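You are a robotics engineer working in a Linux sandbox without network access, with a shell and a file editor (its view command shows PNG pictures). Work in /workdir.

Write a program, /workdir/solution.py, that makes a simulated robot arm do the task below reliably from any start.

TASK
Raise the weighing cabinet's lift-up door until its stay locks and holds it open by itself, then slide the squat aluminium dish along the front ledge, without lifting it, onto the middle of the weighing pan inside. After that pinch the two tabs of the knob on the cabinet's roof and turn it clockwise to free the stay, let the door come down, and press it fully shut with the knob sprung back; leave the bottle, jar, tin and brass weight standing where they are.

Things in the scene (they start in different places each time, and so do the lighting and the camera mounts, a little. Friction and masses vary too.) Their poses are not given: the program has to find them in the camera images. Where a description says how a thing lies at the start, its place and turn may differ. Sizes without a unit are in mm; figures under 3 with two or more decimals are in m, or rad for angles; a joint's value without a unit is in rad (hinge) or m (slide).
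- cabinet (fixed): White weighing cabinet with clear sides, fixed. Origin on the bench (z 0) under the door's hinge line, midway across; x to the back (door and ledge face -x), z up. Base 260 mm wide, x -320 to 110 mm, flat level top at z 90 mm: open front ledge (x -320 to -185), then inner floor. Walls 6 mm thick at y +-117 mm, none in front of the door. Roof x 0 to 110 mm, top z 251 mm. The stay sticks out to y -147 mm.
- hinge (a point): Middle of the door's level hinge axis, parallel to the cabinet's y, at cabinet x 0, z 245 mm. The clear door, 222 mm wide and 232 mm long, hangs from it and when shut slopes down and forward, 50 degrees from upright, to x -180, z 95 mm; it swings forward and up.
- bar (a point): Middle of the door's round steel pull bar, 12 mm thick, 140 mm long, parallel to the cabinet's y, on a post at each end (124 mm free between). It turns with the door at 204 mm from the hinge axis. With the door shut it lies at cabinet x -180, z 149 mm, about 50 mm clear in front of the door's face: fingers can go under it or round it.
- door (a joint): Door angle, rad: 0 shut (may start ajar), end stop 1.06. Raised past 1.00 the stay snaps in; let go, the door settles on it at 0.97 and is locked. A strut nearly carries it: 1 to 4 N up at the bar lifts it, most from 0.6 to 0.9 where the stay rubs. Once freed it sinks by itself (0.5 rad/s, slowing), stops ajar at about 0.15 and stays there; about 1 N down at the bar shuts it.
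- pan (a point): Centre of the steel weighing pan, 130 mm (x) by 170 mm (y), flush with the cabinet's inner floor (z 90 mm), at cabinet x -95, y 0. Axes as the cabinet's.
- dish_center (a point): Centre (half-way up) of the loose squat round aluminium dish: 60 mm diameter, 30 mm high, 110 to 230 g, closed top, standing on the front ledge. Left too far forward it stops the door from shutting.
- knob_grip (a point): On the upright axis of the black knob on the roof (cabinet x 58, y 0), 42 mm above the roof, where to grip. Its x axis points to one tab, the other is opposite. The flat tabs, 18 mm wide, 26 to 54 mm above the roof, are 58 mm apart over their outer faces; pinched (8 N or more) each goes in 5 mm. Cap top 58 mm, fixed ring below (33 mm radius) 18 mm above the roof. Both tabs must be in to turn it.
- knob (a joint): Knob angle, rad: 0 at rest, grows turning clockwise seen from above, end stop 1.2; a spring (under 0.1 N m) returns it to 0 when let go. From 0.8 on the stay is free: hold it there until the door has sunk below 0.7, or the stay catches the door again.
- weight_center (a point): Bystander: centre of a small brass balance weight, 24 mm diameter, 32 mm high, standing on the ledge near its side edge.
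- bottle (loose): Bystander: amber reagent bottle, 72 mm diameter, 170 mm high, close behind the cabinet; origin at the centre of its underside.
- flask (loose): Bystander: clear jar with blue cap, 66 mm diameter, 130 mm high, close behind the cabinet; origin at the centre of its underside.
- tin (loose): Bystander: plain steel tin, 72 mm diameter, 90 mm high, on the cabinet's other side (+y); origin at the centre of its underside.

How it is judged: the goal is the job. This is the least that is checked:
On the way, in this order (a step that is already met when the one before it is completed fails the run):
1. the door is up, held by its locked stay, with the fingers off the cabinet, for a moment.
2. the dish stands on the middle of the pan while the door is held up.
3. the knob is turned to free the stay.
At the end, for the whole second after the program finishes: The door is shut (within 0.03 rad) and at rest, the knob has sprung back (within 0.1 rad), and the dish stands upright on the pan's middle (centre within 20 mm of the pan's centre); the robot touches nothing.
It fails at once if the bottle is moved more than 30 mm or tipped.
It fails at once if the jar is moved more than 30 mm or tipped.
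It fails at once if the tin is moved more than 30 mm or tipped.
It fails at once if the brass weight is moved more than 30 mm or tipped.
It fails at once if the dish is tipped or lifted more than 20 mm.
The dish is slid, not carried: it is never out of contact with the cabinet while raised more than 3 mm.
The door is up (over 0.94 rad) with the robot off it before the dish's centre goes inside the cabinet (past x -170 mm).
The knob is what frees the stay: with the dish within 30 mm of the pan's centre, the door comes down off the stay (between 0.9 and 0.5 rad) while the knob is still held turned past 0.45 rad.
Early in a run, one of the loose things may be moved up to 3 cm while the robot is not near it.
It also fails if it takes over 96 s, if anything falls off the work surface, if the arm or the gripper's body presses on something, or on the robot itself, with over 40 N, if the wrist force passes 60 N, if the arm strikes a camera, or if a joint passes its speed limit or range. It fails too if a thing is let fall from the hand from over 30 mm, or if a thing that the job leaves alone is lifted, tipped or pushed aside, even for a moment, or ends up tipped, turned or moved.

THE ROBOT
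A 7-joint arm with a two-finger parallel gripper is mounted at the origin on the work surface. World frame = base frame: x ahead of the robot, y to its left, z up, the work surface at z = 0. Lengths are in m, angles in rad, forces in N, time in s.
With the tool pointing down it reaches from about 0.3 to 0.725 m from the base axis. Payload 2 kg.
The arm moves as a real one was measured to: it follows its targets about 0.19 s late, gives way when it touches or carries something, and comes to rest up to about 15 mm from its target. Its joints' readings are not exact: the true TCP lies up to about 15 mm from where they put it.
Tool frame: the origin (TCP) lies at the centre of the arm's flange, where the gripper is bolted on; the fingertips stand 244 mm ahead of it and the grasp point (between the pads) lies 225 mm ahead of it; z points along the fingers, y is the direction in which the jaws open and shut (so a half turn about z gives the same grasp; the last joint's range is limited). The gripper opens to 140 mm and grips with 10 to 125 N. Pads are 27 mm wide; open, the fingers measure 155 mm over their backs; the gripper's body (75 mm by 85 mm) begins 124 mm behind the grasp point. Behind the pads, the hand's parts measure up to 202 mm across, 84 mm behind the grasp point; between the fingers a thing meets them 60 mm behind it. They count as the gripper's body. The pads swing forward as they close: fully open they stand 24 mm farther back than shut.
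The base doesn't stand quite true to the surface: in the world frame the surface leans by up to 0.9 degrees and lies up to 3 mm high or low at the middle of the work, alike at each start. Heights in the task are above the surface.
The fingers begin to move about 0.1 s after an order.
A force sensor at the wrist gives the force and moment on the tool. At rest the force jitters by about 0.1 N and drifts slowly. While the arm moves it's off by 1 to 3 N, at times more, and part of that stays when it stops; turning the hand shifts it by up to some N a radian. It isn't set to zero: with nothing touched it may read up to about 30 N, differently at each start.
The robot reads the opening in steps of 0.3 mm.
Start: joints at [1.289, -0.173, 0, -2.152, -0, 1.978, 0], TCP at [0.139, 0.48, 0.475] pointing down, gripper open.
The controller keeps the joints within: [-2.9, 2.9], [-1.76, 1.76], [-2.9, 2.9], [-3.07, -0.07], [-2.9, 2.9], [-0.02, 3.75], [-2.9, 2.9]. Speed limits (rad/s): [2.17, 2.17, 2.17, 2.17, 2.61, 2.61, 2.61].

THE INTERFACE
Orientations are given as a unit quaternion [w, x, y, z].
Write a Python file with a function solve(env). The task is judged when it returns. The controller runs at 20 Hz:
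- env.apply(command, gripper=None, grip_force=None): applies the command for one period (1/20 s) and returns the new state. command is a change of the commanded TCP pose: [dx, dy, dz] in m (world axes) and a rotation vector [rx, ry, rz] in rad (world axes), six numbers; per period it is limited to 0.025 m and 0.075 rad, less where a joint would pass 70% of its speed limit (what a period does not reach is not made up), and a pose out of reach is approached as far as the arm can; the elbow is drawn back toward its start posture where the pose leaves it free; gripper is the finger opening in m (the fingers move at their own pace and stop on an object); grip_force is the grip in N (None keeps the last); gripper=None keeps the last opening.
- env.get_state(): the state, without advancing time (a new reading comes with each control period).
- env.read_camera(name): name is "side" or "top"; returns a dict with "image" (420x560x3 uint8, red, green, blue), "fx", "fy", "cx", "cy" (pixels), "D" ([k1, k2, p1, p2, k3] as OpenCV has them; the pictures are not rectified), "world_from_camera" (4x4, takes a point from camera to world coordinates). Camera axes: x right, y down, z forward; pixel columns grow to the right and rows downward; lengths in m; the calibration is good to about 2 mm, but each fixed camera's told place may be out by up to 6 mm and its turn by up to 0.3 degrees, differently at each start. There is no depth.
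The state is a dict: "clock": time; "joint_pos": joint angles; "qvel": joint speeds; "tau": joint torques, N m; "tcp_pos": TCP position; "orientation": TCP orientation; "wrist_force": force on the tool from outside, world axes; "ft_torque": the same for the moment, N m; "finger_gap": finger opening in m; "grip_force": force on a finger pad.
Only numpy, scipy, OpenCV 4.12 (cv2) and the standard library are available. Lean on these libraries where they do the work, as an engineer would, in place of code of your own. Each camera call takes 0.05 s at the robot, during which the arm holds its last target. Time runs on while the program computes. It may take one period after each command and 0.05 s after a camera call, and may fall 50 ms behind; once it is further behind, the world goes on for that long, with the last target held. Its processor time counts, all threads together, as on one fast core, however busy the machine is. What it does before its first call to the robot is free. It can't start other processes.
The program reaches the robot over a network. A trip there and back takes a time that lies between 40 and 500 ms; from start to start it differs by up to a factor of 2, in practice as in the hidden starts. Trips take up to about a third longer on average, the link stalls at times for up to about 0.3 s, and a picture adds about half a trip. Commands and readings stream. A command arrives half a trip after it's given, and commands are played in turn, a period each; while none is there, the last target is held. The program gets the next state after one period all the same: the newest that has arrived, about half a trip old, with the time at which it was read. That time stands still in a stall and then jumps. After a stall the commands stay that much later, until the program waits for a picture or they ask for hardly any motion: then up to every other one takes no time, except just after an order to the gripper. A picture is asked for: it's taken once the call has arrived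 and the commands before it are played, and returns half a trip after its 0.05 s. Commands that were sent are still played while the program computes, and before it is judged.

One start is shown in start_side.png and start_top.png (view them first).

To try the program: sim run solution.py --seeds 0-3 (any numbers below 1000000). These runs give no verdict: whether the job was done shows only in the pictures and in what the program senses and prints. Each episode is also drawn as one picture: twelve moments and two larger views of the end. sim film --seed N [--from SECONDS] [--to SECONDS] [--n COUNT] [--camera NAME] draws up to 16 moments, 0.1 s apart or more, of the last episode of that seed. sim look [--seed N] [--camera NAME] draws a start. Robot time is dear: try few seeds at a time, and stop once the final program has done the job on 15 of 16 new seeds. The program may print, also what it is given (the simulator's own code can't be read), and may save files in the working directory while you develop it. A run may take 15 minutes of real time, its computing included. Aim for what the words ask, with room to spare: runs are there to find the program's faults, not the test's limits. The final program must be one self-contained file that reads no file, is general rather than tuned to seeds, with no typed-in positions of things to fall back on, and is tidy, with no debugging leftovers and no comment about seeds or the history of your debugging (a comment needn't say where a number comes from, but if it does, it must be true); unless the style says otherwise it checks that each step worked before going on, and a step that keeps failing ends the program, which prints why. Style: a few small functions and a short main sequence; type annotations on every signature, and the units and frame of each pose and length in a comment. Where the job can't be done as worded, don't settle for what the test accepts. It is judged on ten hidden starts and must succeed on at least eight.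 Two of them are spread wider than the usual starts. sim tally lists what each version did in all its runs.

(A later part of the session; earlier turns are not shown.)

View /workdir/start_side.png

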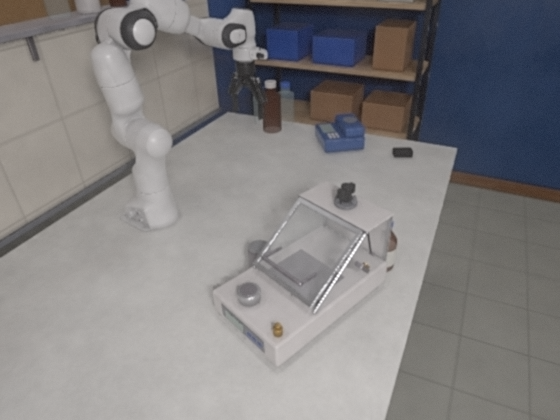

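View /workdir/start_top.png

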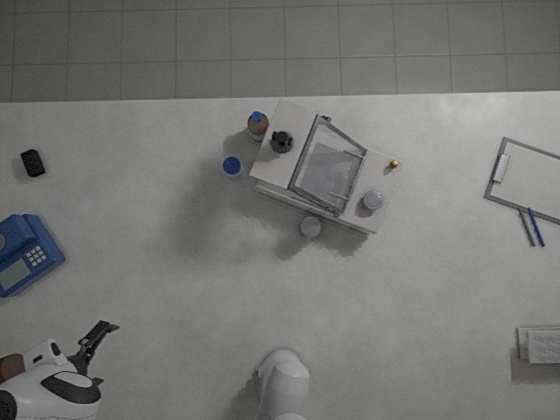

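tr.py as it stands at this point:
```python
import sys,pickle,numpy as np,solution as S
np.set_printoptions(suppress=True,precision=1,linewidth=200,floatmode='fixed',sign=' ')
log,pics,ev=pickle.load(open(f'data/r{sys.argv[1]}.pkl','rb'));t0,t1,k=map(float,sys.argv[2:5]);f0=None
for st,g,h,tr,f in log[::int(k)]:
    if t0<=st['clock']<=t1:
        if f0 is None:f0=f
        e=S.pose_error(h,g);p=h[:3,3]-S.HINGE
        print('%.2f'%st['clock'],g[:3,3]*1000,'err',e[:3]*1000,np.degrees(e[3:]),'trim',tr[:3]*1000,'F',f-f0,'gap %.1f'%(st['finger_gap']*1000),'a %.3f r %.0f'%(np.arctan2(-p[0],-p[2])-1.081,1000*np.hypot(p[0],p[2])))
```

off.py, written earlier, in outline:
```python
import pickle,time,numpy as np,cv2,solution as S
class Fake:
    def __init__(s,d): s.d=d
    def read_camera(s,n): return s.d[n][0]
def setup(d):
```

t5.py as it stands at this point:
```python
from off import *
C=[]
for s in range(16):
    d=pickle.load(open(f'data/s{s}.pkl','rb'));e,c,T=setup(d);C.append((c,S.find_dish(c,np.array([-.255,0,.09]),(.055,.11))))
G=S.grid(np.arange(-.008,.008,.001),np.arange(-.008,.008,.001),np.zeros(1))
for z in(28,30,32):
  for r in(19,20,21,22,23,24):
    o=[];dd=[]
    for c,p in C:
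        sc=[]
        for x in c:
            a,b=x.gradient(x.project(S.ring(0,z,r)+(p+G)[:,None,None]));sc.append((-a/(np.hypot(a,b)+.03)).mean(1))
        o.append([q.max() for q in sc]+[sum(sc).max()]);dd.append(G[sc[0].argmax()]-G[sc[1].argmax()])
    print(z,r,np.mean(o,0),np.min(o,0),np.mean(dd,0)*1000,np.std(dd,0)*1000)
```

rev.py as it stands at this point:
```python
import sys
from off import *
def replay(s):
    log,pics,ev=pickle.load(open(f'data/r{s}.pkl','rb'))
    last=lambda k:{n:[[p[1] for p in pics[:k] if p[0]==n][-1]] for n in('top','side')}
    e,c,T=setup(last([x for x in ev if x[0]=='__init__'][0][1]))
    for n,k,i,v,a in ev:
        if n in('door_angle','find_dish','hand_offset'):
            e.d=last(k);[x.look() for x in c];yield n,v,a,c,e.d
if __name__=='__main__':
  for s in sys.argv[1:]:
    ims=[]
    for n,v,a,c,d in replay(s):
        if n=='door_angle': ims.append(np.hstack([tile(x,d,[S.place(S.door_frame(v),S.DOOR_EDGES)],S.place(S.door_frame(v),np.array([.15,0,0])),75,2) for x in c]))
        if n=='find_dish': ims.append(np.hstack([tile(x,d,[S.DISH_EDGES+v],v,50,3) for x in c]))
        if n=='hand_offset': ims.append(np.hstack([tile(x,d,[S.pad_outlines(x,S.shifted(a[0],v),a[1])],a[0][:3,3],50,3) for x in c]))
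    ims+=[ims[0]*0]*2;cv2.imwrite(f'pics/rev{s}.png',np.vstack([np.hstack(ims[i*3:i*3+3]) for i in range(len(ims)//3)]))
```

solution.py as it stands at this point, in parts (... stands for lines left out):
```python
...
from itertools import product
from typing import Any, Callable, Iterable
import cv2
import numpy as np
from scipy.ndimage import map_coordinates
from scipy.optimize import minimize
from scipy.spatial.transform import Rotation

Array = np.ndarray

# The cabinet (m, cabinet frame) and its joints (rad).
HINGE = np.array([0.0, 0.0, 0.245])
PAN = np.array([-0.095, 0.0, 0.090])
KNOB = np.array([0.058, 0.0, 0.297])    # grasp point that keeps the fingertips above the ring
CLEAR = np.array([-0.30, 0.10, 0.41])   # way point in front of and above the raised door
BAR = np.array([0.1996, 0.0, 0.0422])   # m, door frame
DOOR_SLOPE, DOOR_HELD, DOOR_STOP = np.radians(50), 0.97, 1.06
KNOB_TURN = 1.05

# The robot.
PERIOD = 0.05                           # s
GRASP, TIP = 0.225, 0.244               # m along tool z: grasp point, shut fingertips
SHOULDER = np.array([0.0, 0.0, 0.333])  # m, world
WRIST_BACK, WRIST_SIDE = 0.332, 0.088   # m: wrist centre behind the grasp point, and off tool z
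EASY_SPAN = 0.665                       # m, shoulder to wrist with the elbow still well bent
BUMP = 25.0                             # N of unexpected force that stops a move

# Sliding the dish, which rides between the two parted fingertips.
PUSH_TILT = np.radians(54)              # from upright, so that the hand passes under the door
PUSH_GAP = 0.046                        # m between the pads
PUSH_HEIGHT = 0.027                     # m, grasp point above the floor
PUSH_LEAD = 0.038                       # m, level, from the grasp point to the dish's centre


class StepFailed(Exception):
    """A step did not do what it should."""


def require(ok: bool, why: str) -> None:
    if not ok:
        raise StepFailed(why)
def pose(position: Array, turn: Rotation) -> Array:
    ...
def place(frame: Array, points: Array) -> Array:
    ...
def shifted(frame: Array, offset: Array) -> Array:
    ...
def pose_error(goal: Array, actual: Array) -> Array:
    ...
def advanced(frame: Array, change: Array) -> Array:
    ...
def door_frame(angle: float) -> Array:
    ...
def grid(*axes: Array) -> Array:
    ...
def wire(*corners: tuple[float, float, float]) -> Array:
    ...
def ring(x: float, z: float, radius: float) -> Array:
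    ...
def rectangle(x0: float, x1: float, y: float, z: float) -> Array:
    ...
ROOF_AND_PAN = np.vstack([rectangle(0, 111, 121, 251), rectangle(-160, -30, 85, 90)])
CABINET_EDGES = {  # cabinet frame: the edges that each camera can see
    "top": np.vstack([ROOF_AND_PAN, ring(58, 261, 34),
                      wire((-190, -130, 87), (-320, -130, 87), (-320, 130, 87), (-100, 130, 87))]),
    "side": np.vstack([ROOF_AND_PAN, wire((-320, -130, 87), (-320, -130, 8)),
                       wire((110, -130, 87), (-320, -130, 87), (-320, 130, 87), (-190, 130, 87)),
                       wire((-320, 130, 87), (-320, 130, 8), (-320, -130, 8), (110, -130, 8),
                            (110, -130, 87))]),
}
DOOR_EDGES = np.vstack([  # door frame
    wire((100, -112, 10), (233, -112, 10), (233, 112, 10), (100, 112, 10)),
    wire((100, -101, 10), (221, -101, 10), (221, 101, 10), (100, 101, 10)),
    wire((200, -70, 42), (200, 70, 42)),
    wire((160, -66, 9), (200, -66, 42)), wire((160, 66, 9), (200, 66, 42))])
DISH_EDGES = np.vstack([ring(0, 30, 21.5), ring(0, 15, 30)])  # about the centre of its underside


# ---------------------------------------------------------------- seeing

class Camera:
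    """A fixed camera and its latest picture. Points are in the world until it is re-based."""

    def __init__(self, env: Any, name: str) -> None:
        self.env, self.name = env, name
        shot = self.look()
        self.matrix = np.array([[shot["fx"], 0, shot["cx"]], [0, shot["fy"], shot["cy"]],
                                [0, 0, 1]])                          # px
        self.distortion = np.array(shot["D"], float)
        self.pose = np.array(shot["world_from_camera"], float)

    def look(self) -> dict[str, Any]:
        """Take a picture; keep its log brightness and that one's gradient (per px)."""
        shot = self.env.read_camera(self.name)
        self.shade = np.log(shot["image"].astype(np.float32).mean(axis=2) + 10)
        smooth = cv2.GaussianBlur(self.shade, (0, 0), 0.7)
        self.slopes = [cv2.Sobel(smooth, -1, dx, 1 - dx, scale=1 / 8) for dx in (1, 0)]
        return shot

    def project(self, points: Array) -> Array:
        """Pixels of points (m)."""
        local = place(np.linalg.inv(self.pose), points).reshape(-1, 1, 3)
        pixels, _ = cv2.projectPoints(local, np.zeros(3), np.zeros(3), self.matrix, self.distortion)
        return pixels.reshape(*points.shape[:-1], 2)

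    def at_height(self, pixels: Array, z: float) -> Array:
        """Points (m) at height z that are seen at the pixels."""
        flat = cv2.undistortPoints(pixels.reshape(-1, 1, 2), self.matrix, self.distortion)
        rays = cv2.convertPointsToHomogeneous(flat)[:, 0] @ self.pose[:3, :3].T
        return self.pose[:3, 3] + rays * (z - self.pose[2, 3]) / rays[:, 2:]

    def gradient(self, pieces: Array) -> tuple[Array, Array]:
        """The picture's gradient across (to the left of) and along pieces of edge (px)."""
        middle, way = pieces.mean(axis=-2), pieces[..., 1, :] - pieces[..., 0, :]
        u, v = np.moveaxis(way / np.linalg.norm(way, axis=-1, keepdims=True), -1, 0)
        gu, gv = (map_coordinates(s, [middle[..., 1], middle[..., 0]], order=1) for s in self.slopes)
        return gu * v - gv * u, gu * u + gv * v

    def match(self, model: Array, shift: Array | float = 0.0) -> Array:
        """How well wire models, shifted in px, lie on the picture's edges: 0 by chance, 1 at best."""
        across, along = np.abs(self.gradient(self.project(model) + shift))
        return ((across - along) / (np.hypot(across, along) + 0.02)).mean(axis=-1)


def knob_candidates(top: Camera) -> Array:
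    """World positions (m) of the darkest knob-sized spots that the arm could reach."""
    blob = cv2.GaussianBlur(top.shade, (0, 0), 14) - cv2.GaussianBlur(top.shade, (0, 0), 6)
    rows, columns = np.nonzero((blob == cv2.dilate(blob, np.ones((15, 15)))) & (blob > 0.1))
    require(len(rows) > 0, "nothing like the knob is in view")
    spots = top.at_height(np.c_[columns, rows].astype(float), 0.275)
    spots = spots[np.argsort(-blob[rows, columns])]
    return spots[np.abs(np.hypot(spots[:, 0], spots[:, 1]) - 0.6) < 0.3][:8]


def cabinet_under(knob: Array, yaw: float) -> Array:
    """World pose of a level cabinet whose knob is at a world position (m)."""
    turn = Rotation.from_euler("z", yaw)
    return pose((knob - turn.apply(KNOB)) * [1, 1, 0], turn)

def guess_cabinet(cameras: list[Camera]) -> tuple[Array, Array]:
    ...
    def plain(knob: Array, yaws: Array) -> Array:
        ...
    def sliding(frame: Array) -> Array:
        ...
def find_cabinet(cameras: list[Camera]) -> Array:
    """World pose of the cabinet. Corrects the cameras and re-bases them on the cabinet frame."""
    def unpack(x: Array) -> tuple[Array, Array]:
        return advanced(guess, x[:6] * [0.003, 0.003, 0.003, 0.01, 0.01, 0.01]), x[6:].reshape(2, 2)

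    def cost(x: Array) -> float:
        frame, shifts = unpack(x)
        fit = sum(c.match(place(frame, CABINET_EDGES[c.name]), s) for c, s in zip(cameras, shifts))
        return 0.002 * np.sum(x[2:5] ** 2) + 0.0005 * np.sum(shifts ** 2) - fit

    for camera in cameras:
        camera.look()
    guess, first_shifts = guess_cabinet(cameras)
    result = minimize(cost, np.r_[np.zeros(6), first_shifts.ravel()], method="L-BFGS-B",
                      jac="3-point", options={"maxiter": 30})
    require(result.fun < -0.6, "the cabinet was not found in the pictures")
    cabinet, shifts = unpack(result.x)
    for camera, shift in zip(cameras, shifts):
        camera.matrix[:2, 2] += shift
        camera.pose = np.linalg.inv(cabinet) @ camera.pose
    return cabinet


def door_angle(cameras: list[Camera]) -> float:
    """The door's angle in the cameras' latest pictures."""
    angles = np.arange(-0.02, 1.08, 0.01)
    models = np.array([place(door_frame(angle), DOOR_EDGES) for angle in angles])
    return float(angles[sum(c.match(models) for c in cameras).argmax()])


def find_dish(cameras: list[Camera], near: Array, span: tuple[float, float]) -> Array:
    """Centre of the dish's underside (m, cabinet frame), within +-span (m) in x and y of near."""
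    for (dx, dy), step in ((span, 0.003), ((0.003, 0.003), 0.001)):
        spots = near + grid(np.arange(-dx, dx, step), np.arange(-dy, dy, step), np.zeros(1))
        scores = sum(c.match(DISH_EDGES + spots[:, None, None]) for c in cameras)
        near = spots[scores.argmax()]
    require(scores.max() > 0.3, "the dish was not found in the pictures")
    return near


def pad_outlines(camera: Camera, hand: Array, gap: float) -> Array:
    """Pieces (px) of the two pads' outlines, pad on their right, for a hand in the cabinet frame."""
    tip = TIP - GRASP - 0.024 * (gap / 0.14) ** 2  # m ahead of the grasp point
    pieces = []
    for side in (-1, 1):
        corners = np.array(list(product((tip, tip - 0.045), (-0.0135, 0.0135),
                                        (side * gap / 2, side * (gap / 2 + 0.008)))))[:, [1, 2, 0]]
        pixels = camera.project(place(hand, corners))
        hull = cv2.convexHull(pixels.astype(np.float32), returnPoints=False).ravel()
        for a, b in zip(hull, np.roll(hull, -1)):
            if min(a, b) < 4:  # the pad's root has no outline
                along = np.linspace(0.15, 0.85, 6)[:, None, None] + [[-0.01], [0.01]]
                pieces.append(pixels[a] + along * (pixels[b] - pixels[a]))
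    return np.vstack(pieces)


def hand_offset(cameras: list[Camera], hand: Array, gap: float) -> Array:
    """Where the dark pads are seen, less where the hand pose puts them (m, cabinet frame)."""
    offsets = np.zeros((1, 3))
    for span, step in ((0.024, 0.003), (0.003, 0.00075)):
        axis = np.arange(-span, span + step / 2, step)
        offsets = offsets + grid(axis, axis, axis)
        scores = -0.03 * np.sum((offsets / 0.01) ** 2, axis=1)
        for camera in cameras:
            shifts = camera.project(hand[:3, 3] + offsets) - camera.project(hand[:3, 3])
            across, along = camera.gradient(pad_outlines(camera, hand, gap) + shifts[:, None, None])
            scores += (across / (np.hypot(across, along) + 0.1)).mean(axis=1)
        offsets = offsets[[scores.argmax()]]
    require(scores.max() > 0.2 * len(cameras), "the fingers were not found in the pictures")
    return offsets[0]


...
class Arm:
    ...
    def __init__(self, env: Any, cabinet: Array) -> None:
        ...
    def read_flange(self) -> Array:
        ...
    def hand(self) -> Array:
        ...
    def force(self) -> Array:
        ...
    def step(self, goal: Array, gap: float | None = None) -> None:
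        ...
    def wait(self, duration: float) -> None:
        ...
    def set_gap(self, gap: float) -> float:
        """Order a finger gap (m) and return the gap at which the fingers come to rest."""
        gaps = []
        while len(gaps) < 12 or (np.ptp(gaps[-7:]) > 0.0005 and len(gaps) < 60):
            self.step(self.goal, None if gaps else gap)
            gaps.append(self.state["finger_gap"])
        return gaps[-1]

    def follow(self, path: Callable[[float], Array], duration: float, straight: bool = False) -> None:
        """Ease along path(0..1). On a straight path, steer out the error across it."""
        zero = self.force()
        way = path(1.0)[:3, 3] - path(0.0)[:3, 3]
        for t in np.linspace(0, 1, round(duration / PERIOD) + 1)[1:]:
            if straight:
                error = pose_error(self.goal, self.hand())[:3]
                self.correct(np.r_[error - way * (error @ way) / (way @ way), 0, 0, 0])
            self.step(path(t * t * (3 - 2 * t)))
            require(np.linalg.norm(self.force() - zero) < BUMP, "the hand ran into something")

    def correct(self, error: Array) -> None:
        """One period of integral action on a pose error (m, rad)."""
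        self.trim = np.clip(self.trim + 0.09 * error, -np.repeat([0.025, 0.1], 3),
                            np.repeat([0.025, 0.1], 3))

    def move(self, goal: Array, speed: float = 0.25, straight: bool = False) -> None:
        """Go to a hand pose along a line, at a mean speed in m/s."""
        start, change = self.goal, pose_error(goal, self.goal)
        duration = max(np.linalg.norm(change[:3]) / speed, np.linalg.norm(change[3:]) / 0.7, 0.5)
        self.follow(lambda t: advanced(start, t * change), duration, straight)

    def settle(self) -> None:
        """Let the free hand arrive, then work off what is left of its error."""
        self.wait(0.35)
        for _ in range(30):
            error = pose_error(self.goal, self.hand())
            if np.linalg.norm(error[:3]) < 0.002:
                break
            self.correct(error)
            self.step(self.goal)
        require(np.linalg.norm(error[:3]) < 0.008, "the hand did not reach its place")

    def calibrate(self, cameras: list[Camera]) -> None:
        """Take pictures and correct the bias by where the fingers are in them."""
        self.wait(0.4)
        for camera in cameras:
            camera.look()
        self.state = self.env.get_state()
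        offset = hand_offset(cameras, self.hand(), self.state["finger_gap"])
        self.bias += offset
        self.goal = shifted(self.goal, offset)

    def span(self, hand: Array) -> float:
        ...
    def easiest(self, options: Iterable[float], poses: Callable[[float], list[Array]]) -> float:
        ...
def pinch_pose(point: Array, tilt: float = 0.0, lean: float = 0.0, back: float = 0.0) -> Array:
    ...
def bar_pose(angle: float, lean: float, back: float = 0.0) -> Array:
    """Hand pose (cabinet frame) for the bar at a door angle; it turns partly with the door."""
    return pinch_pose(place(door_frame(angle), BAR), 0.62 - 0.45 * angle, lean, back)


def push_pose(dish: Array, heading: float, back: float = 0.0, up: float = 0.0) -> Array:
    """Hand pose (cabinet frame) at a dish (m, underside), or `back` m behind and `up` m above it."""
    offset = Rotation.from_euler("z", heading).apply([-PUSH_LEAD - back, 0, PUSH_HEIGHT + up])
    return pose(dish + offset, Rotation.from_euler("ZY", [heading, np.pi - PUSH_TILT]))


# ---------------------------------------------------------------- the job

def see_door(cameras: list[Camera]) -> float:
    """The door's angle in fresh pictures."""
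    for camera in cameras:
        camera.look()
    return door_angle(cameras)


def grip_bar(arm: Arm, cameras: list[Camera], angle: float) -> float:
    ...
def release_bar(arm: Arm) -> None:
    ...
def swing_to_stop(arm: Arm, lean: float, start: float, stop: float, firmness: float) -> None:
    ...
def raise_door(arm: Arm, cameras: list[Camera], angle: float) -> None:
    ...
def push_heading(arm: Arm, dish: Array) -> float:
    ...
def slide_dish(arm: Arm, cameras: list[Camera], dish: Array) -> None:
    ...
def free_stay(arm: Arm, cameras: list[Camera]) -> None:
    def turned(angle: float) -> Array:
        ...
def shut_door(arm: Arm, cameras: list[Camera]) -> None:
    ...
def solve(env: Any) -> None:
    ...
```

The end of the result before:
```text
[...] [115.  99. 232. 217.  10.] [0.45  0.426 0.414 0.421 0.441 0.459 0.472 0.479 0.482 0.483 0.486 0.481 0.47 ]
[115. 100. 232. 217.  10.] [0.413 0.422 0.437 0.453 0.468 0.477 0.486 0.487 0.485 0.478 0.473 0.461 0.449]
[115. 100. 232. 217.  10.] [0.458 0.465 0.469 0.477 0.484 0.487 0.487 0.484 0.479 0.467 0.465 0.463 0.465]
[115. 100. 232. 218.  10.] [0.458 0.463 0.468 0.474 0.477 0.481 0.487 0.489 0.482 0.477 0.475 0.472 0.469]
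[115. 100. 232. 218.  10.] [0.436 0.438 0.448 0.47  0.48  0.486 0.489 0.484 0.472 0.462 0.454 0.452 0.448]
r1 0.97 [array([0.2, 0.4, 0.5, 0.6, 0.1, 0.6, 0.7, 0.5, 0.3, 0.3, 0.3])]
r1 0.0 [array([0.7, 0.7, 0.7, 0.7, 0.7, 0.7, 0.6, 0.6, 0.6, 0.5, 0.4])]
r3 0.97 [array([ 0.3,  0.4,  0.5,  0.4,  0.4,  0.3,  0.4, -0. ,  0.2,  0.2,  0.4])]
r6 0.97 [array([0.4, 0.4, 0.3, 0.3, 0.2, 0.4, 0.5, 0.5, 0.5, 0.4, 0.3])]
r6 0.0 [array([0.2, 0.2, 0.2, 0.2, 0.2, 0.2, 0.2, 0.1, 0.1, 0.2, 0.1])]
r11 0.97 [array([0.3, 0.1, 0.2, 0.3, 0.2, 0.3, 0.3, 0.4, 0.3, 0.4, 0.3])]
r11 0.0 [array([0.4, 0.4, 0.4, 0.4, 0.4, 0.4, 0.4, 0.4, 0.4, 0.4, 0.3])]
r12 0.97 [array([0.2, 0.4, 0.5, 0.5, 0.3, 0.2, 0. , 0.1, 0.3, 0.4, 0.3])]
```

```bash
cd /workdir; python3 tr.py 11 22.5 31.5 4 | cut -c1-135; python3 tr.py 6 28.5 31 4 | cut -c1-135
```

```text
22.72 [-343.7   54.2  166.7] err [-1.4  3.6 -2.0] [-0.6 -0.0  1.1] trim [-0.5  1.2 -1.3] F [ 0.0  0.0  0.0] gap 46.1 a 0.261 r 354
22.92 [-334.8   49.7  162.0] err [-9.5  7.7  3.0] [-0.6 -0.1  1.1] trim [-0.5  1.2 -1.3] F [-0.3 -0.3  0.1] gap 46.1 a 0.261 r 353
23.12 [-325.9   45.2  157.3] err [-9.9 10.7  7.6] [-0.3 -0.7  1.0] trim [-0.5  1.2 -1.3] F [-0.8  0.7  0.1] gap 46.1 a 0.255 r 345
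23.32 [-324.7   44.8  151.6] err [ 0.1  9.7  8.0] [ 0.2 -0.8  1.0] trim [ 0.4 -2.3 -1.2] F [-0.2 -0.8 -0.6] gap 46.1 a 0.232 r 336
23.52 [-322.6   44.5  134.7] err [  2.3   8.2  19.9] [ 0.6 -0.8  0.7] trim [-1.0 -5.5 -1.3] F [ 0.6 -0.1  0.5] gap 46.1 a 0.215 r 333
23.72 [-320.7   44.3  119.5] err [  0.9   5.0  23.4] [ 0.5 -0.9  0.4] trim [-2.6 -7.6 -1.4] F [-0.1  0.5  0.4] gap 46.1 a 0.181 r 336
23.92 [-320.4   44.2  117.0] err [ 0.8  3.2  8.9] [ 0.7 -0.8  0.4] trim [-2.9 -7.9 -1.5] F [ 0.3  0.7  0.0] gap 46.1 a 0.133 r 341
24.12 [-320.4   44.2  117.0] err [ 0.3  1.6 -0.0] [ 1.0 -0.8  0.6] trim [-2.9 -7.9 -1.5] F [ 0.4 -0.2 -0.9] gap 46.1 a 0.109 r 345
24.32 [-317.3   43.8  117.0] err [-3.2  0.3 -0.2] [ 0.9 -0.7  0.6] trim [-2.9 -8.1 -1.3] F [-0.1  0.1 -0.3] gap 46.1 a 0.109 r 345
24.52 [-307.0   42.4  117.0] err [-11.4   0.8   0.6] [ 0.8 -0.9  0.6] trim [-2.9 -7.9 -1.4] F [-0.0  1.2  0.2] gap 46.1 a 0.109 r 343
24.72 [-295.9   40.9  117.0] err [-13.8   0.2   0.9] [ 0.5 -0.9  0.7] trim [-2.8 -7.4 -1.7] F [-1.6  1.5 -0.6] gap 46.1 a 0.100 r 335
24.92 [-290.6   40.2  117.0] err [-7.7 -1.0  1.1] [ 0.2 -0.8  1.0] trim [-2.7 -6.7 -2.1] F [-1.2  0.3 -0.6] gap 46.1 a 0.088 r 324
25.12 [-289.2   39.9  117.0] err [-2.1 -1.5  1.1] [ 0.1 -0.8  1.2] trim [-2.5 -5.9 -2.5] F [ 0.1 -0.2 -0.5] gap 46.1 a 0.079 r 318
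25.32 [-285.2   39.0  117.0] err [-4.5 -1.1  1.2] [ 0.0 -0.9  1.1] trim [-2.3 -5.2 -2.9] F [-1.3 -0.3  0.0] gap 46.1 a 0.077 r 316
25.52 [-278.9   37.6  117.0] err [-7.9 -0.6  1.1] [-0.0 -0.9  1.0] trim [-2.2 -4.4 -3.3] F [-1.2  0.6  0.1] gap 46.1 a 0.073 r 314
25.72 [-270.7   35.7  117.0] err [-10.0   0.2   1.1] [-0.1 -0.9  1.0] trim [-2.0 -3.7 -3.7] F [-0.4  0.7  0.5] gap 46.1 a 0.065 r 308
25.92 [-260.8   33.6  117.0] err [-12.1   1.4   1.1] [-0.3 -1.0  1.1] trim [-1.9 -3.1 -4.1] F [-0.8  0.1  0.8] gap 46.1 a 0.055 r 301
26.12 [-249.7   31.1  117.0] err [-14.5   2.7   1.1] [-0.4 -1.1  1.0] trim [-1.8 -2.9 -4.5] F [-0.8  0.5  0.3] gap 46.1 a 0.042 r 293
26.32 [-237.5   28.4  117.0] err [-16.8   4.4   1.0] [-0.5 -1.2  0.9] trim [-1.8 -2.9 -4.8] F [-2.0 -0.3  0.4] gap 46.1 a 0.027 r 284
26.52 [-224.8   25.6  117.0] err [-17.9   6.4   1.0] [-0.6 -1.3  1.0] trim [-2.0 -3.5 -5.2] F [-0.9  0.5  2.1] gap 46.1 a 0.008 r 274
26.72 [-211.6   22.7  117.0] err [-18.5   6.8   1.2] [-0.7 -1.3  1.0] trim [-2.2 -4.5 -5.6] F [-1.4  0.1  1.6] gap 46.1 a -0.014 r 263
26.92 [-198.5   19.8  117.0] err [-18.7   6.1   1.3] [-0.7 -1.3  1.0] trim [-2.4 -5.3 -6.0] F [-0.8  0.5  1.4] gap 46.1 a -0.038 r 251
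27.12 [-185.7   16.9  117.0] err [-18.6   5.0   1.4] [-0.7 -1.3  1.0] trim [-2.5 -5.7 -6.5] F [-1.5 -0.1  1.7] gap 46.1 a -0.065 r 240
27.32 [-173.6   14.2  117.0] err [-18.1   4.0   1.5] [-0.7 -1.4  1.0] trim [-2.5 -5.8 -7.1] F [-0.6 -0.1  1.6] gap 46.1 a -0.093 r 230
27.52 [-162.4   11.8  117.0] err [-17.0   3.3   1.5] [-0.7 -1.5  1.0] trim [-2.5 -5.7 -7.6] F [-0.9  0.8  1.5] gap 46.1 a -0.124 r 220
27.72 [-152.6    9.6  117.0] err [-16.3   3.4  -1.1] [-0.7 -1.2  1.1] trim [-2.4 -5.5 -7.6] F [-1.4  0.1  0.5] gap 46.1 a -0.163 r 213
27.92 [-144.4    7.8  117.0] err [-14.6   3.6  -3.0] [-0.6 -1.1  1.1] trim [-2.4 -5.6 -6.7] F [-0.0 -0.5  1.0] gap 46.1 a -0.200 r 206
28.12 [-138.1    6.4  117.0] err [-12.5   3.0  -2.9] [-0.5 -1.1  1.2] trim [-2.5 -5.7 -5.6] F [-0.7  0.8  1.5] gap 46.1 a -0.226 r 199
28.32 [-134.1    5.5  117.0] err [-10.1   2.4  -2.6] [-0.5 -1.0  1.2] trim [-2.5 -5.8 -4.6] F [-0.6  0.6  0.4] gap 46.1 a -0.246 r 195
28.52 [-132.6    5.2  117.0] err [-7.3  1.7 -2.4] [-0.5 -1.0  1.2] trim [-2.5 -5.8 -4.0] F [-0.4  1.0 -0.3] gap 46.1 a -0.260 r 191
28.72 [-132.6    5.2  117.0] err [-5.5  1.3 -2.3] [-0.4 -0.9  1.2] trim [-2.5 -5.8 -4.0] F [-0.5  0.6 -0.3] gap 46.1 a -0.266 r 190
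28.92 [-132.6    5.2  117.0] err [-5.2  1.2 -2.3] [-0.4 -0.9  1.2] trim [-1.5 -6.0 -3.5] F [-0.4  0.5 -0.3] gap 46.1 a -0.267 r 190
29.12 [-132.6    5.2  117.0] err [-4.9  1.0 -2.4] [-0.4 -0.9  1.1] trim [ 0.3 -6.4 -2.7] F [-0.4  0.5 -0.0] gap 46.1 a -0.269 r 190
29.32 [-132.6    5.2  117.0] err [-2.9  0.1 -2.4] [-0.2 -0.6  0.8] trim [ 1.6 -6.6 -1.8] F [-0.3  0.1  0.2] gap 46.1 a -0.276 r 188
29.52 [-132.6    5.2  117.0] err [-0.5 -0.9 -2.3] [-0.0 -0.4  0.5] trim [ 2.1 -6.4 -1.0] F [-0.3 -0.0  0.9] gap 46.1 a -0.285 r 186
29.72 [-132.6    5.2  117.0] err [ 1.0 -1.4 -2.4] [ 0.1 -0.2  0.3] trim [ 1.9 -6.0 -0.1] F [-0.6  0.3  0.8] gap 46.1 a -0.291 r 185
29.92 [-132.6    5.2  117.0] err [ 1.6 -1.6 -2.6] [ 0.2 -0.1  0.1] trim [ 1.4 -5.4  0.8] F [-0.5  0.3  0.9] gap 46.1 a -0.294 r 185
30.12 [-132.6    5.2  117.0] err [ 1.8 -1.6 -2.7] [ 0.2 -0.0  0.1] trim [ 0.8 -4.8  1.7] F [-0.9  0.6  0.5] gap 46.1 a -0.295 r 185
30.32 [-132.6    5.2  117.0] err [ 2.0 -1.8 -2.5] [ 0.1  0.0  0.0] trim [ 0.2 -4.2  2.7] F [-0.4  0.7  0.0] gap 46.1 a -0.295 r 185
30.52 [-138.1    5.9  119.7] err [ 7.4 -2.7 -4.9] [ 0.1  0.1  0.0] trim [ 0.2 -4.2  2.7] F [-0.3  0.7  0.1] gap 46.1 a -0.294 r 184
30.72 [-153.4    8.0  127.5] err [ 20.1  -7.3 -11.1] [-0.1  0.1 -0.3] trim [ 0.2 -4.2  2.7] F [-0.1  1.1 -0.1] gap 46.1 a -0.277 r 185
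30.92 [-162.4    9.2  132.0] err [ 16.3 -13.9 -10.5] [-0.5  0.4 -1.4] trim [ 0.2 -4.2  2.7] F [-0.7  0.3  1.0] gap 46.1 a -0.212 r 191
31.12 [-176.2   11.1  135.9] err [ 17.9 -17.0  -8.7] [-0.9  0.9 -1.9] trim [ 0.2 -4.2  2.7] F [-0.4  0.1  0.1] gap 46.1 a -0.150 r 197
31.32 [-210.0   15.8  145.5] err [ 41.2 -18.6 -15.1] [-0.8  1.0 -1.7] trim [ 0.2 -4.2  2.7] F [ 0.9  0.1 -0.2] gap 46.1 a -0.106 r 204
28.68 [-145.6    4.9  117.0] err [-17.9   2.7   0.4] [ 0.2  0.2  1.3] trim [-6.0  0.6  2.1] F [ 0.0  0.0  0.0] gap 46.1 a -0.173 r 207
28.88 [-138.8    3.8  117.0] err [-15.5   2.5   0.4] [ 0.2  0.2  1.3] trim [-6.1  0.5  2.0] F [ 0.6 -0.2  1.0] gap 46.1 a -0.201 r 200
29.07 [-134.4    3.2  117.0] err [-12.7   2.2   0.4] [ 0.2  0.1  1.3] trim [-6.1  0.4  1.8] F [ 0.8  0.6  0.5] gap 46.1 a -0.224 r 195
29.27 [-132.9    2.9  117.0] err [-9.3  1.7  0.5] [ 0.2  0.1  1.3] trim [-6.1  0.3  1.7] F [ 0.4 -0.1  1.0] gap 46.1 a -0.241 r 191
29.48 [-132.9    2.9  117.0] err [-6.9  1.4  0.5] [ 0.2  0.1  1.3] trim [-6.1  0.3  1.7] F [ 0.8  0.4  1.2] gap 46.1 a -0.250 r 189
29.68 [-132.9    2.9  117.0] err [-6.4  1.3  0.6] [ 0.2  0.1  1.3] trim [-4.9  0.1  1.6] F [ 0.7  0.1  0.6] gap 46.1 a -0.251 r 189
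29.88 [-132.9    2.9  117.0] err [-5.8  1.0  0.6] [ 0.2  0.0  1.2] trim [-2.7 -0.3  1.3] F [ 0.3  0.3  0.8] gap 46.1 a -0.253 r 188
30.07 [-132.9    2.9  117.0] err [-3.4  0.2  0.5] [ 0.2 -0.1  0.8] trim [-1.1 -0.5  1.2] F [ 0.9  0.3  1.3] gap 46.1 a -0.262 r 187
30.27 [-133.6    3.0  117.3] err [-0.2 -0.4  0.2] [ 0.2 -0.1  0.4] trim [-0.7 -0.5  1.1] F [ 0.5  0.7  1.2] gap 46.1 a -0.272 r 185
30.48 [-145.8    4.0  123.5] err [12.7 -1.2 -5.8] [ 0.2 -0.0  0.1] trim [-0.7 -0.5  1.1] F [ 0.7  0.6  0.8] gap 46.1 a -0.273 r 184
30.68 [-160.2    5.1  130.7] err [ 18.6  -3.8 -11.9] [ 0.0  0.5 -0.5] trim [-0.7 -0.5  1.1] F [ 0.8  0.8  0.3] gap 46.1 a -0.238 r 190
30.88 [-166.5    5.6  133.0] err [ 10.6  -5.4 -10.1] [-0.2  1.0 -1.5] trim [-0.7 -0.5  1.1] F [ 1.0  0.1  0.0] gap 46.1 a -0.175 r 198
```

```bash
cd /workdir; python3 - <<'E'
s=open('solution.py').read()
def sub(a,b,new):
    global s
    i=s.index(a);j=s.index(b,i) if b else len(s);s=s[:i]+new+s[j:]
sub('# The cabinet (m,','# The robot.','''TRIES = 2

# The cabinet (m, cabinet frame) and its joints (rad).
HINGE = np.array([0.0, 0.0, 0.245])
PAN = np.array([-0.095, 0.0, 0.090])
KNOB = np.array([0.058, 0.0, 0.299])    # grasp point that keeps the fingertips above the ring
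BAR = np.array([0.1996, 0.0, 0.0422])   # m, door frame
DOOR_SLOPE, DOOR_HELD, DOOR_STOP = np.radians(50), 0.97, 1.06
KNOB_TURN = 1.05

''')
sub('# Sliding the dish,','class StepFailed','''BAR_GAP, KNOB_GAP = 0.044, 0.090        # m between the pads, on the way in and out

# Sliding the dish, which rides between the two parted fingertips.
PUSH_TILT = np.radians(54)              # from upright, so that the hand passes under the door
PUSH_GAP = 0.046                        # m between the pads
PUSH_HEIGHT = 0.027                     # m, grasp point above the floor
PUSH_LEAD = 0.040                       # m, level, from the grasp point to the dish's centre


''')
s=s.replace('stops a move\n\nBAR_GAP','stops a move\nBAR_GAP')
sub('DOOR_EDGES = ','# ------','''DOOR_EDGES = np.vstack([  # door frame: rim outside and inside, bar, posts
    wire((100, -114, 10), (232, -114, 10), (232, 114, 10), (100, 114, 10)),
    wire((100, -100, 10), (219, -100, 10), (219, 100, 10), (100, 100, 10)),
    wire((200, -70, 42), (200, 70, 42)),
    wire((160, -66, 9), (200, -66, 42)), wire((160, 66, 9), (200, 66, 42))])
# About the centre of the dish's underside: its flat top, its side and its foot.
DISH_TOP, DISH_SIDE, DISH_FOOT = ring(0, 30, 22), ring(0, 15, 30), ring(0, 4, 26)


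''')
sub('class Camera:','def knob_candidates','''class Camera:
    """A fixed camera and its latest picture. Points are in the world until it is re-based."""

    def __init__(self, env: Any, name: str) -> None:
        self.env, self.name = env, name
        shot = env.read_camera(name)
        self.lens = np.array([[shot["fx"], 0, shot["cx"]], [0, shot["fy"], shot["cy"]], [0, 0, 1]])
        self.matrix = self.lens.copy()  # px; takes up the correction that find_cabinet finds
        self.pose = np.array(shot["world_from_camera"], float)

    def look(self) -> None:
        """Take a picture; keep its rectified log brightness and the gradient of that (per px)."""
        shot = self.env.read_camera(self.name)
        shade = np.log(shot["image"].astype(np.float32).mean(axis=2) + 10)
        self.shade = cv2.undistort(shade, self.lens, np.array(shot["D"], float))
        smooth = cv2.GaussianBlur(self.shade, (0, 0), 0.6)
        self.slopes = [cv2.Sobel(smooth, -1, dx, 1 - dx, scale=1 / 8) for dx in (1, 0)]

    def project(self, points: Array) -> Array:
        """Pixels of points (m)."""
        projection = self.matrix @ np.linalg.inv(self.pose)[:3]
        pixels = cv2.perspectiveTransform(points.reshape(1, -1, 3), projection)
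        return pixels.reshape(*points.shape[:-1], 2)

    def at_height(self, pixels: Array, z: float) -> Array:
        """Points (m) at height z that are seen at the pixels."""
        rays = np.c_[pixels, np.ones(len(pixels))] @ (self.pose[:3, :3] @ np.linalg.inv(self.matrix)).T
        return self.pose[:3, 3] + rays * (z - self.pose[2, 3]) / rays[:, 2:]

    def gradient(self, pieces: Array, faint: float) -> tuple[Array, Array]:
        """Gradient across and along pieces of edge (px), near unit length unless below `faint`."""
        middle, way = pieces.mean(axis=-2), pieces[..., 1, :] - pieces[..., 0, :]
        u, v = np.moveaxis(way / np.linalg.norm(way, axis=-1, keepdims=True), -1, 0)
        gu, gv = (map_coordinates(s, [middle[..., 1], middle[..., 0]], order=1) for s in self.slopes)
        length = np.hypot(gu, gv) + faint
        return (gu * v - gv * u) / length, (gu * u + gv * v) / length

    def match(self, model: Array, shift: Array | float = 0.0) -> Array:
        """How well wire models, shifted in px, lie on the picture's edges: 0 by chance, at most 1."""
        across, along = np.abs(self.gradient(self.project(model) + shift, 0.02))
        return (across - along).mean(axis=-1)

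    def darker_inside(self, pieces: Array, faint: float = 0.02) -> Array:
        """How clearly outlines (px, anticlockwise in the picture) enclose something dark: -1 to 1."""
        return -self.gradient(pieces, faint)[0].mean(axis=-1)


def look(cameras: list[Camera]) -> None:
    for camera in cameras:
        camera.look()


''')
s=s.replace('np.c_[columns, rows].astype(float)','np.c_[columns, rows]')
s=s.replace('''    for camera in cameras:
        camera.look()
    guess,''','''    look(cameras)
    guess,''')
sub('def door_angle','def pad_outlines','''def door_angle(cameras: list[Camera]) -> float:
    """The door's angle, from fresh pictures."""
    look(cameras)
    angles = np.arange(0, DOOR_STOP, 0.01)
    models = np.array([place(door_frame(angle), DOOR_EDGES) for angle in angles])
    return float(angles[sum(c.match(models) for c in cameras).argmax()])


def find_dish(cameras: list[Camera]) -> Array:
    """Centre of the dish's underside (m, cabinet frame), from fresh pictures."""
    def score(spots: Array) -> Array:
        spots = spots[:, None, None]
        return (top.match(np.vstack([DISH_TOP, DISH_SIDE]) + spots)
                + side.darker_inside(side.project(DISH_TOP + spots))
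                - 0.5 * side.darker_inside(side.project(near_foot + spots)))

    look(cameras)
    top, side = cameras
    near_foot = DISH_FOOT[DISH_FOOT[:, 0, :2] @ (side.pose[:2, 3] - PAN[:2]) > 0]
    spots = grid(np.arange(-0.315, -0.04, 0.003), np.arange(-0.115, 0.115, 0.003), PAN[2:])
    nudge = np.arange(-0.003, 0.0031, 0.001)
    spots = spots[score(spots).argmax()] + grid(nudge, nudge, np.zeros(1))
    scores = score(spots)
    require(scores.max() > 0.7, "the dish was not found in the pictures")
    return spots[scores.argmax()]


''')
s=s.replace('''"""Pieces (px) of the two pads' outlines, pad on their right, for a hand in the cabinet frame."""''','''"""Pieces (px) of the two pads' outlines, for a hand pose (cabinet frame) and a gap (m)."""''')
s=s.replace('returnPoints=False','clockwise=True, returnPoints=False')
s=s.replace('''            across, along = camera.gradient(pad_outlines(camera, hand, gap) + shifts[:, None, None])
            scores += (across / (np.hypot(across, along) + 0.1)).mean(axis=1)
''','''            scores += camera.darker_inside(pad_outlines(camera, hand, gap) + shifts[:, None, None], 0.1)
''')
sub('    def follow(','    def settle','''    def follow(self, path: Callable[[float], Array], duration: float, straight: bool = False) -> None:
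        """Ease along path(0..1); after a bump, go back. On a straight path, steer out side error."""
        zero, way = self.force(), path(1.0)[:3, 3] - path(0.0)[:3, 3]
        times = np.linspace(0, 1, round(duration / PERIOD) + 1)
        goals = [path(t * t * (3 - 2 * t)) for t in times]
        for count, goal in enumerate(goals[1:], 1):
            if straight:
                error = pose_error(self.goal, self.hand())[:3]
                self.correct(np.r_[error - way * (error @ way) / (way @ way), 0, 0, 0])
            self.step(goal)
            if np.linalg.norm(self.force() - zero) > BUMP:
                for passed in reversed(goals[:count]):
                    self.step(passed)
                raise StepFailed("the hand ran into something")

    def correct(self, error: Array) -> None:
        """One period of integral action on a pose error (m and rad, cabinet frame)."""
        limit = np.repeat([0.03, 0.1], 3)
        self.trim = np.clip(self.trim + 0.09 * error, -limit, limit)

    def move(self, goal: Array, speed: float = 0.2, straight: bool = False) -> None:
        """Go to a hand pose along a line, at a mean speed in m/s."""
        start, change = self.goal, pose_error(goal, self.goal)
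        duration = max(np.linalg.norm(change[:3]) / speed, np.linalg.norm(change[3:]) / 0.7, 0.5)
        self.follow(lambda t: advanced(start, t * change), duration, straight)

''')
s=s.replace('''        self.wait(0.4)
        for camera in cameras:
            camera.look()
''','''        self.wait(0.5)
        look(cameras)
''')
s=s.replace('''    return pinch_pose(place(door_frame(angle), BAR), 0.62 - 0.45 * angle, lean, back)''','''    return pinch_pose(place(door_frame(angle), BAR), 0.62 - 0.45 * angle, lean, back - 0.003)''')
sub('# ---------------------------------------------------------------- the job',None,'''def knob_pose(angle: float) -> Array:
    """Hand pose (cabinet frame) on the knob's tabs at a knob angle."""
    return advanced(pinch_pose(KNOB), np.r_[0, 0, 0, 0, 0, -angle])


def lookout_pose(inward: float) -> Array:
    """Hand pose (cabinet frame) before and above the raised door, `inward` m toward the robot."""
    return pinch_pose(np.array([-0.30, 0.11 + inward, 0.41]), 0.4, 0.2 + 2 * inward)


# ---------------------------------------------------------------- the job

def stand_clear(arm: Arm) -> None:
    """Go to where the hand is off the cabinet and both cameras see the door."""
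    arm.move(lookout_pose(arm.easiest(np.arange(0, 0.2, 0.02), lambda o: [lookout_pose(o)])))
    arm.wait(0.2)


def swing_to_stop(arm: Arm, lean: float, start: float, stop: float) -> None:
    """Swing the held door to an end stop, and on until the stop is felt to push back."""
    zero = arm.force()
    arm.follow(lambda t: bar_pose(start + t * (stop - start), lean), 0.7 + 3 * abs(stop - start))
    way = np.sign(stop - start) * door_frame(stop)[:3, :3] @ np.cross(BAR, [0, 1, 0])
    way /= np.linalg.norm(way)
    for _ in range(50):
        if (zero - arm.force()) @ way > 8.0:
            return
        arm.step(shifted(arm.goal, 0.001 * way))
    raise StepFailed("the door's end stop was not felt")


def work_door(arm: Arm, cameras: list[Camera], stop: float, rest: float) -> float:
    """Take the lowered door by its bar to a stop, let go at `rest`; returns the angle it stays at."""
    angle = door_angle(cameras)
    require(angle < 0.45, f"the door is not down to begin with (it is at {angle:.2f} rad)")
    lean = arm.easiest(np.arange(0.15, 0.6, 0.05), lambda o: [bar_pose(a, o, 0.07) for a in (0, stop)])
    arm.step(arm.goal, BAR_GAP)
    try:
        arm.move(bar_pose(angle, lean, 0.08))
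        arm.calibrate(cameras)
        arm.move(bar_pose(angle, lean), 0.06, straight=True)
        arm.settle()
        require(0.007 < arm.set_gap(0.0) < 0.017, "the fingers did not close on the bar")
        swing_to_stop(arm, lean, angle, stop)
        arm.move(bar_pose(rest, lean), 0.05)
    finally:
        arm.set_gap(BAR_GAP)
        arm.move(shifted(arm.goal, -0.06 * arm.goal[:3, 2]), 0.08)
        stand_clear(arm)
    return door_angle(cameras)


def raise_door(arm: Arm, cameras: list[Camera]) -> None:
    angle = work_door(arm, cameras, DOOR_STOP, DOOR_HELD + 0.02)
    require(angle > DOOR_HELD - 0.06, f"the door did not stay up (it is at {angle:.2f} rad)")


def line_up(arm: Arm, dish: Array) -> tuple[float, float]:
    """Hover behind a dish (m, cabinet frame); returns the heading and the distance (m) behind it."""
    back = max(0.035, dish[0] + 0.275)  # keeps the hand out from under the door's edge
    to_pan = np.arctan2(PAN[1] - dish[1], max(PAN[0] - dish[0], 0.1))
    heading = arm.easiest(min(to_pan / 2, 0.0) - np.arange(0, 0.9, 0.05),
                          lambda o: [push_pose(dish, o, back, 0.05)])
    arm.move(push_pose(dish, heading, back, 0.05))
    return heading, back


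def slide_dish(arm: Arm, cameras: list[Camera]) -> None:
    arm.step(arm.goal, PUSH_GAP)
    line_up(arm, find_dish(cameras))
    arm.calibrate(cameras)
    dish = find_dish(cameras)
    heading, back = line_up(arm, dish)
    try:
        arm.move(push_pose(dish, heading, back), 0.05, straight=True)
        arm.settle()
        arm.move(push_pose(dish, heading), 0.04, straight=True)
        arm.move(push_pose(PAN, heading), 0.04, straight=True)
        arm.settle()
        arm.move(push_pose(PAN, heading, 0.03, 0.015), 0.06)
    finally:
        arm.move(push_pose(dish, heading, back, 0.05), 0.12)
    miss = np.linalg.norm(find_dish(cameras) - PAN)
    require(miss < 0.015, f"the dish is {1000 * miss:.0f} mm from the pan's centre")


def hold_until_door_sinks(arm: Arm, side: Camera) -> None:
    for _ in range(8):
        arm.wait(0.6)
        if door_angle([side]) < 0.35:
            return
    raise StepFailed("the door did not come down with the knob turned")


def free_stay(arm: Arm, cameras: list[Camera]) -> None:
    side = cameras[1]  # the arm hides the upright hand from the top camera
    lean = arm.easiest(np.arange(0, 0.5, 0.05), lambda o: [pinch_pose(KNOB, 0, o, 0.06)])
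    above = pinch_pose(KNOB, 0, lean, 0.06)
    arm.step(arm.goal, KNOB_GAP)
    arm.move(above)
    arm.calibrate([side])
    try:
        arm.move(knob_pose(0), 0.05, straight=True)
        arm.settle()
        gap = arm.set_gap(0.0)
        require(0.040 < gap < 0.050, f"the knob's tabs did not go in (gap {1000 * gap:.0f} mm)")
        arm.move(knob_pose(KNOB_TURN))
        hold_until_door_sinks(arm, side)
    finally:
        arm.move(knob_pose(0))
        arm.set_gap(KNOB_GAP)
        arm.move(above, 0.07)


def shut_door(arm: Arm, cameras: list[Camera]) -> None:
    angle = work_door(arm, cameras, 0.0, -0.01)
    require(angle < 0.06, f"the door did not stay shut (it is at {angle:.2f} rad)")


def attempt(step: Callable[..., Any], *arguments: Any) -> Any:
    """Run a step, again if it fails, and give up on the job after TRIES failures."""
    for _ in range(TRIES):
        try:
            return step(*arguments)
        except StepFailed as failure:
            print(f"{step.__name__}: {failure}")
    raise StepFailed(f"{step.__name__} kept failing")


def solve(env: Any) -> None:
    try:
        cameras = [Camera(env, "top"), Camera(env, "side")]
        arm = Arm(env, attempt(find_cabinet, cameras))
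        arm.move(pinch_pose(np.array([-0.05, 0.13, 0.42]), 0.2, 0.2))  # m, cabinet frame: over the roof
        stand_clear(arm)
        attempt(raise_door, arm, cameras)
        attempt(slide_dish, arm, cameras)
        stand_clear(arm)
        attempt(free_stay, arm, cameras)
        stand_clear(arm)
        attempt(shut_door, arm, cameras)
        print("Done: the dish is on the pan and the door is shut.")
    except StepFailed as failure:
        print(f"Stopped: {failure}.")
''')
open('solution.py','w').write(s)
E
cat > t10.py <<'E'
from off import *
import sys
def full(c):
    top,side=c;nf=S.DISH_FOOT[S.DISH_FOOT[:,0,:2]@(side.pose[:2,3]-S.PAN[:2])>0]
    G=S.grid(np.arange(-0.315,-0.04,.003),np.arange(-.115,.115,.003),S.PAN[2:]);P=G[:,None,None]
    s=top.match(np.vstack([S.DISH_TOP,S.DISH_SIDE])+P)+side.darker_inside(side.project(S.DISH_TOP+P))-.5*side.darker_inside(side.project(nf+P))
    k=s.argmax();return np.array([s[k],s[np.linalg.norm(G-G[k],axis=1)>.012].max()])
for s in range(16):
    d=pickle.load(open(f'data/s{s}.pkl','rb'));t=time.process_time();e,c,T=setup(d);t1=time.process_time();p=S.find_dish(c);print(s,T[:3,3],T[:3,2],p,full(c),S.door_angle(c),np.array([t1-t,time.process_time()-t1]))
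for s in(1,3,6,11,12):
    log,pics,ev=pickle.load(open(f'data/r{s}.pkl','rb'))
    last=lambda k:{n:[[p[1] for p in pics[:k] if p[0]==n][-1]] for n in('top','side')}
    e,c,T=setup(last(4));j=0
    for n,k,i,v,a in ev:
        e.d=last(k)
        if n=='find_dish' or (n=='door_angle' and v>.8): print(s,n,v,S.find_dish(c),full(c))
        if n=='door_angle': print(s,n,round(v,2),round(S.door_angle(c),2),round(S.door_angle(c[1:]),2))
        if n=='hand_offset': S.look(c);print(s,n,v,S.hand_offset(c if a[1]<.06 else c[1:],a[0],a[1]))
E
python3 t10.py
```

```text
0 [ 0.664 -0.005 -0.002] [ 0.001 -0.014  1.   ] [-0.263  0.018  0.09 ] [1.499 0.814] 0.08 [1.504 0.621]
1 [ 0.555  0.031 -0.001] [ 0.001 -0.004  1.   ] [-0.259  0.005  0.09 ] [1.39  0.905] 0.12 [1.429 0.61 ]
2 [ 0.643 -0.067 -0.003] [ 0.004 -0.01   1.   ] [-0.269  0.08   0.09 ] [1.282 0.757] 0.02 [1.524 0.614]
3 [ 0.649 -0.093  0.001] [-0.003 -0.018  1.   ] [-0.253  0.045  0.09 ] [1.286 0.885] 0.1 [1.607 0.573]
4 [ 0.643  0.087 -0.003] [-0.013 -0.021  1.   ] [-0.255 -0.004  0.09 ] [1.519 0.902] 0.06 [1.712 0.629]
5 [ 0.677 -0.022 -0.003] [-0.005 -0.014  1.   ] [-0.275  0.002  0.09 ] [1.554 0.879] 0.05 [1.517 0.569]
6 [ 0.629 -0.016 -0.001] [-0.008 -0.004  1.   ] [-0.237  0.024  0.09 ] [1.424 0.961] 0.08 [1.516 0.605]
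7 [ 0.617  0.049 -0.002] [-0.009 -0.015  1.   ] [-0.244  0.026  0.09 ] [1.517 0.927] 0.01 [1.528 0.582]
8 [ 0.574  0.149 -0.004] [-0.005  0.002  1.   ] [-0.254 -0.019  0.09 ] [1.229 0.765] 0.0 [1.505 0.596]
9 [ 0.649  0.129 -0.002] [-0.001 -0.015  1.   ] [-0.241  0.053  0.09 ] [1.284 0.838] 0.11 [1.488 0.536]
10 [ 0.669 -0.022  0.001] [-0.011 -0.023  1.   ] [-0.248  0.009  0.09 ] [1.357 0.76 ] 0.03 [1.937 0.543]
11 [0.65  0.134 0.001] [-0.003 -0.011  1.   ] [-0.26   0.047  0.09 ] [1.196 0.812] 0.04 [1.793 0.594]
12 [ 0.523  0.029 -0.001] [-0.009 -0.015  1.   ] [-0.244 -0.005  0.09 ] [1.35 1.11] 0.01 [1.882 0.588]
13 [0.653 0.113 0.   ] [-0.006 -0.004  1.   ] [-0.253  0.009  0.09 ] [1.323 0.915] 0.1 [1.534 0.618]
14 [0.553 0.109 0.   ] [ 0.    -0.011  1.   ] [-0.255  0.002  0.09 ] [1.428 0.927] 0.05 [1.669 0.619]
15 [0.646 0.03  0.   ] [-0.009 -0.006  1.   ] [-0.25   0.062  0.09 ] [1.26  0.881] 0.09 [1.547 0.579]
1 find_dish [-0.259  0.005  0.09 ] [-0.259  0.005  0.09 ] [1.377 0.916]
1 door_angle 0.12 0.1 0.11
1 hand_offset [0.01  0.004 0.002] [0.01  0.004 0.002]
1 door_angle 0.99 [-0.261  0.004  0.09 ] [1.141 0.718]
1 door_angle 0.99 0.95 0.96
1 hand_offset [-0.005 -0.002 -0.003] [-0.004 -0.002 -0.004]
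1 find_dish [-0.261  0.005  0.09 ] [-0.26   0.005  0.09 ] [1.161 1.074]
1 find_dish [-0.093  0.     0.09 ] [-0.093 -0.003  0.09 ] [1.508 1.14 ]
1 hand_offset [-0.002  0.004  0.001] [-0.001  0.005  0.001]
1 door_angle 0.13 0.15 0.13
1 door_angle 0.13 0.13 0.13
1 hand_offset [0.003 0.001 0.007] [0.003 0.002 0.007]
1 door_angle 0.04 0.05 0.0
3 find_dish [-0.251  0.045  0.09 ] [-0.249  0.045  0.09 ] [1.35  0.861]
3 door_angle 0.11 0.1 0.1
3 hand_offset [0.004 0.001 0.007] [0.004 0.001 0.008]
3 door_angle 1.01 [-0.249  0.045  0.09 ] [1.217 0.741]
3 door_angle 1.01 0.98 0.98
3 hand_offset [-0.002 -0.002  0.001] [-0.002 -0.002  0.001]
3 find_dish [-0.25   0.044  0.09 ] [-0.25   0.044  0.09 ] [1.197 0.791]
3 find_dish [-0.092 -0.001  0.09 ] [-0.092  0.     0.09 ] [1.483 0.895]
3 hand_offset [-0.005  0.004 -0.005] [-0.006  0.004 -0.005]
6 find_dish [-0.242  0.023  0.09 ] [-0.241  0.023  0.09 ] [1.351 1.101]
6 door_angle 0.05 0.1 0.0
6 hand_offset [0.006 0.007 0.003] [0.006 0.007 0.003]
6 door_angle 0.98 [-0.24   0.021  0.09 ] [1.257 0.811]
6 door_angle 0.98 0.97 0.97
6 hand_offset [-0.002 -0.002 -0.003] [-0.002 -0.002 -0.003]
6 find_dish [-0.241  0.022  0.09 ] [-0.24   0.022  0.09 ] [1.268 0.81 ]
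6 find_dish [-0.095  0.002  0.09 ] [-0.095 -0.003  0.09 ] [1.504 0.826]
6 hand_offset [-0.004  0.004 -0.002] [-0.004  0.004 -0.002]
6 door_angle 0.12 0.11 0.05
6 door_angle 0.13 0.13 0.12
6 hand_offset [0.001 0.004 0.011] [0.001 0.004 0.01 ]
6 door_angle -0.02 0.05 0.0
11 find_dish [-0.263  0.047  0.09 ] [-0.262  0.047  0.09 ] [1.182 0.894]
11 door_angle 0.05 0.05 0.06
11 hand_offset [-0.008  0.012 -0.   ] [-0.008  0.012 -0.   ]
11 door_angle 1.0 [-0.265  0.046  0.09 ] [1.04  0.791]
11 door_angle 1.0 1.0 0.96
11 hand_offset [ 0.006 -0.005 -0.   ] [ 0.006 -0.005 -0.   ]
11 find_dish [-0.253  0.035  0.09 ] [-0.266  0.047  0.09 ] [1.166 0.762]
11 find_dish [-0.088 -0.001  0.09 ] [-0.085 -0.001  0.09 ] [1.104 0.814]
11 hand_offset [-0.008  0.004 -0.006] [-0.009  0.004 -0.006]
11 door_angle 0.15 0.16 0.15
11 door_angle 0.16 0.15 0.15
11 hand_offset [ 0.004 -0.002  0.005] [ 0.003 -0.002  0.006]
11 door_angle 0.0 0.01 0.02
12 find_dish [-0.244 -0.005  0.09 ] [-0.244 -0.005  0.09 ] [1.366 1.08 ]
12 door_angle 0.02 0.01 0.01
12 hand_offset [0.007 0.011 0.003] [0.007 0.01  0.003]
12 door_angle 1.02 [-0.243 -0.005  0.09 ] [1.194 0.915]
12 door_angle 1.02 0.99 0.99
12 hand_offset [ 0.001 -0.008 -0.   ] [ 0.001 -0.008 -0.   ]
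12 find_dish [-0.245 -0.004  0.09 ] [-0.245 -0.005  0.09 ] [1.132 0.883]
12 find_dish [-0.093  0.001  0.09 ] [-0.094  0.     0.09 ] [1.445 0.907]
12 hand_offset [-0.007  0.004 -0.002] [-0.008  0.003 -0.002]
```

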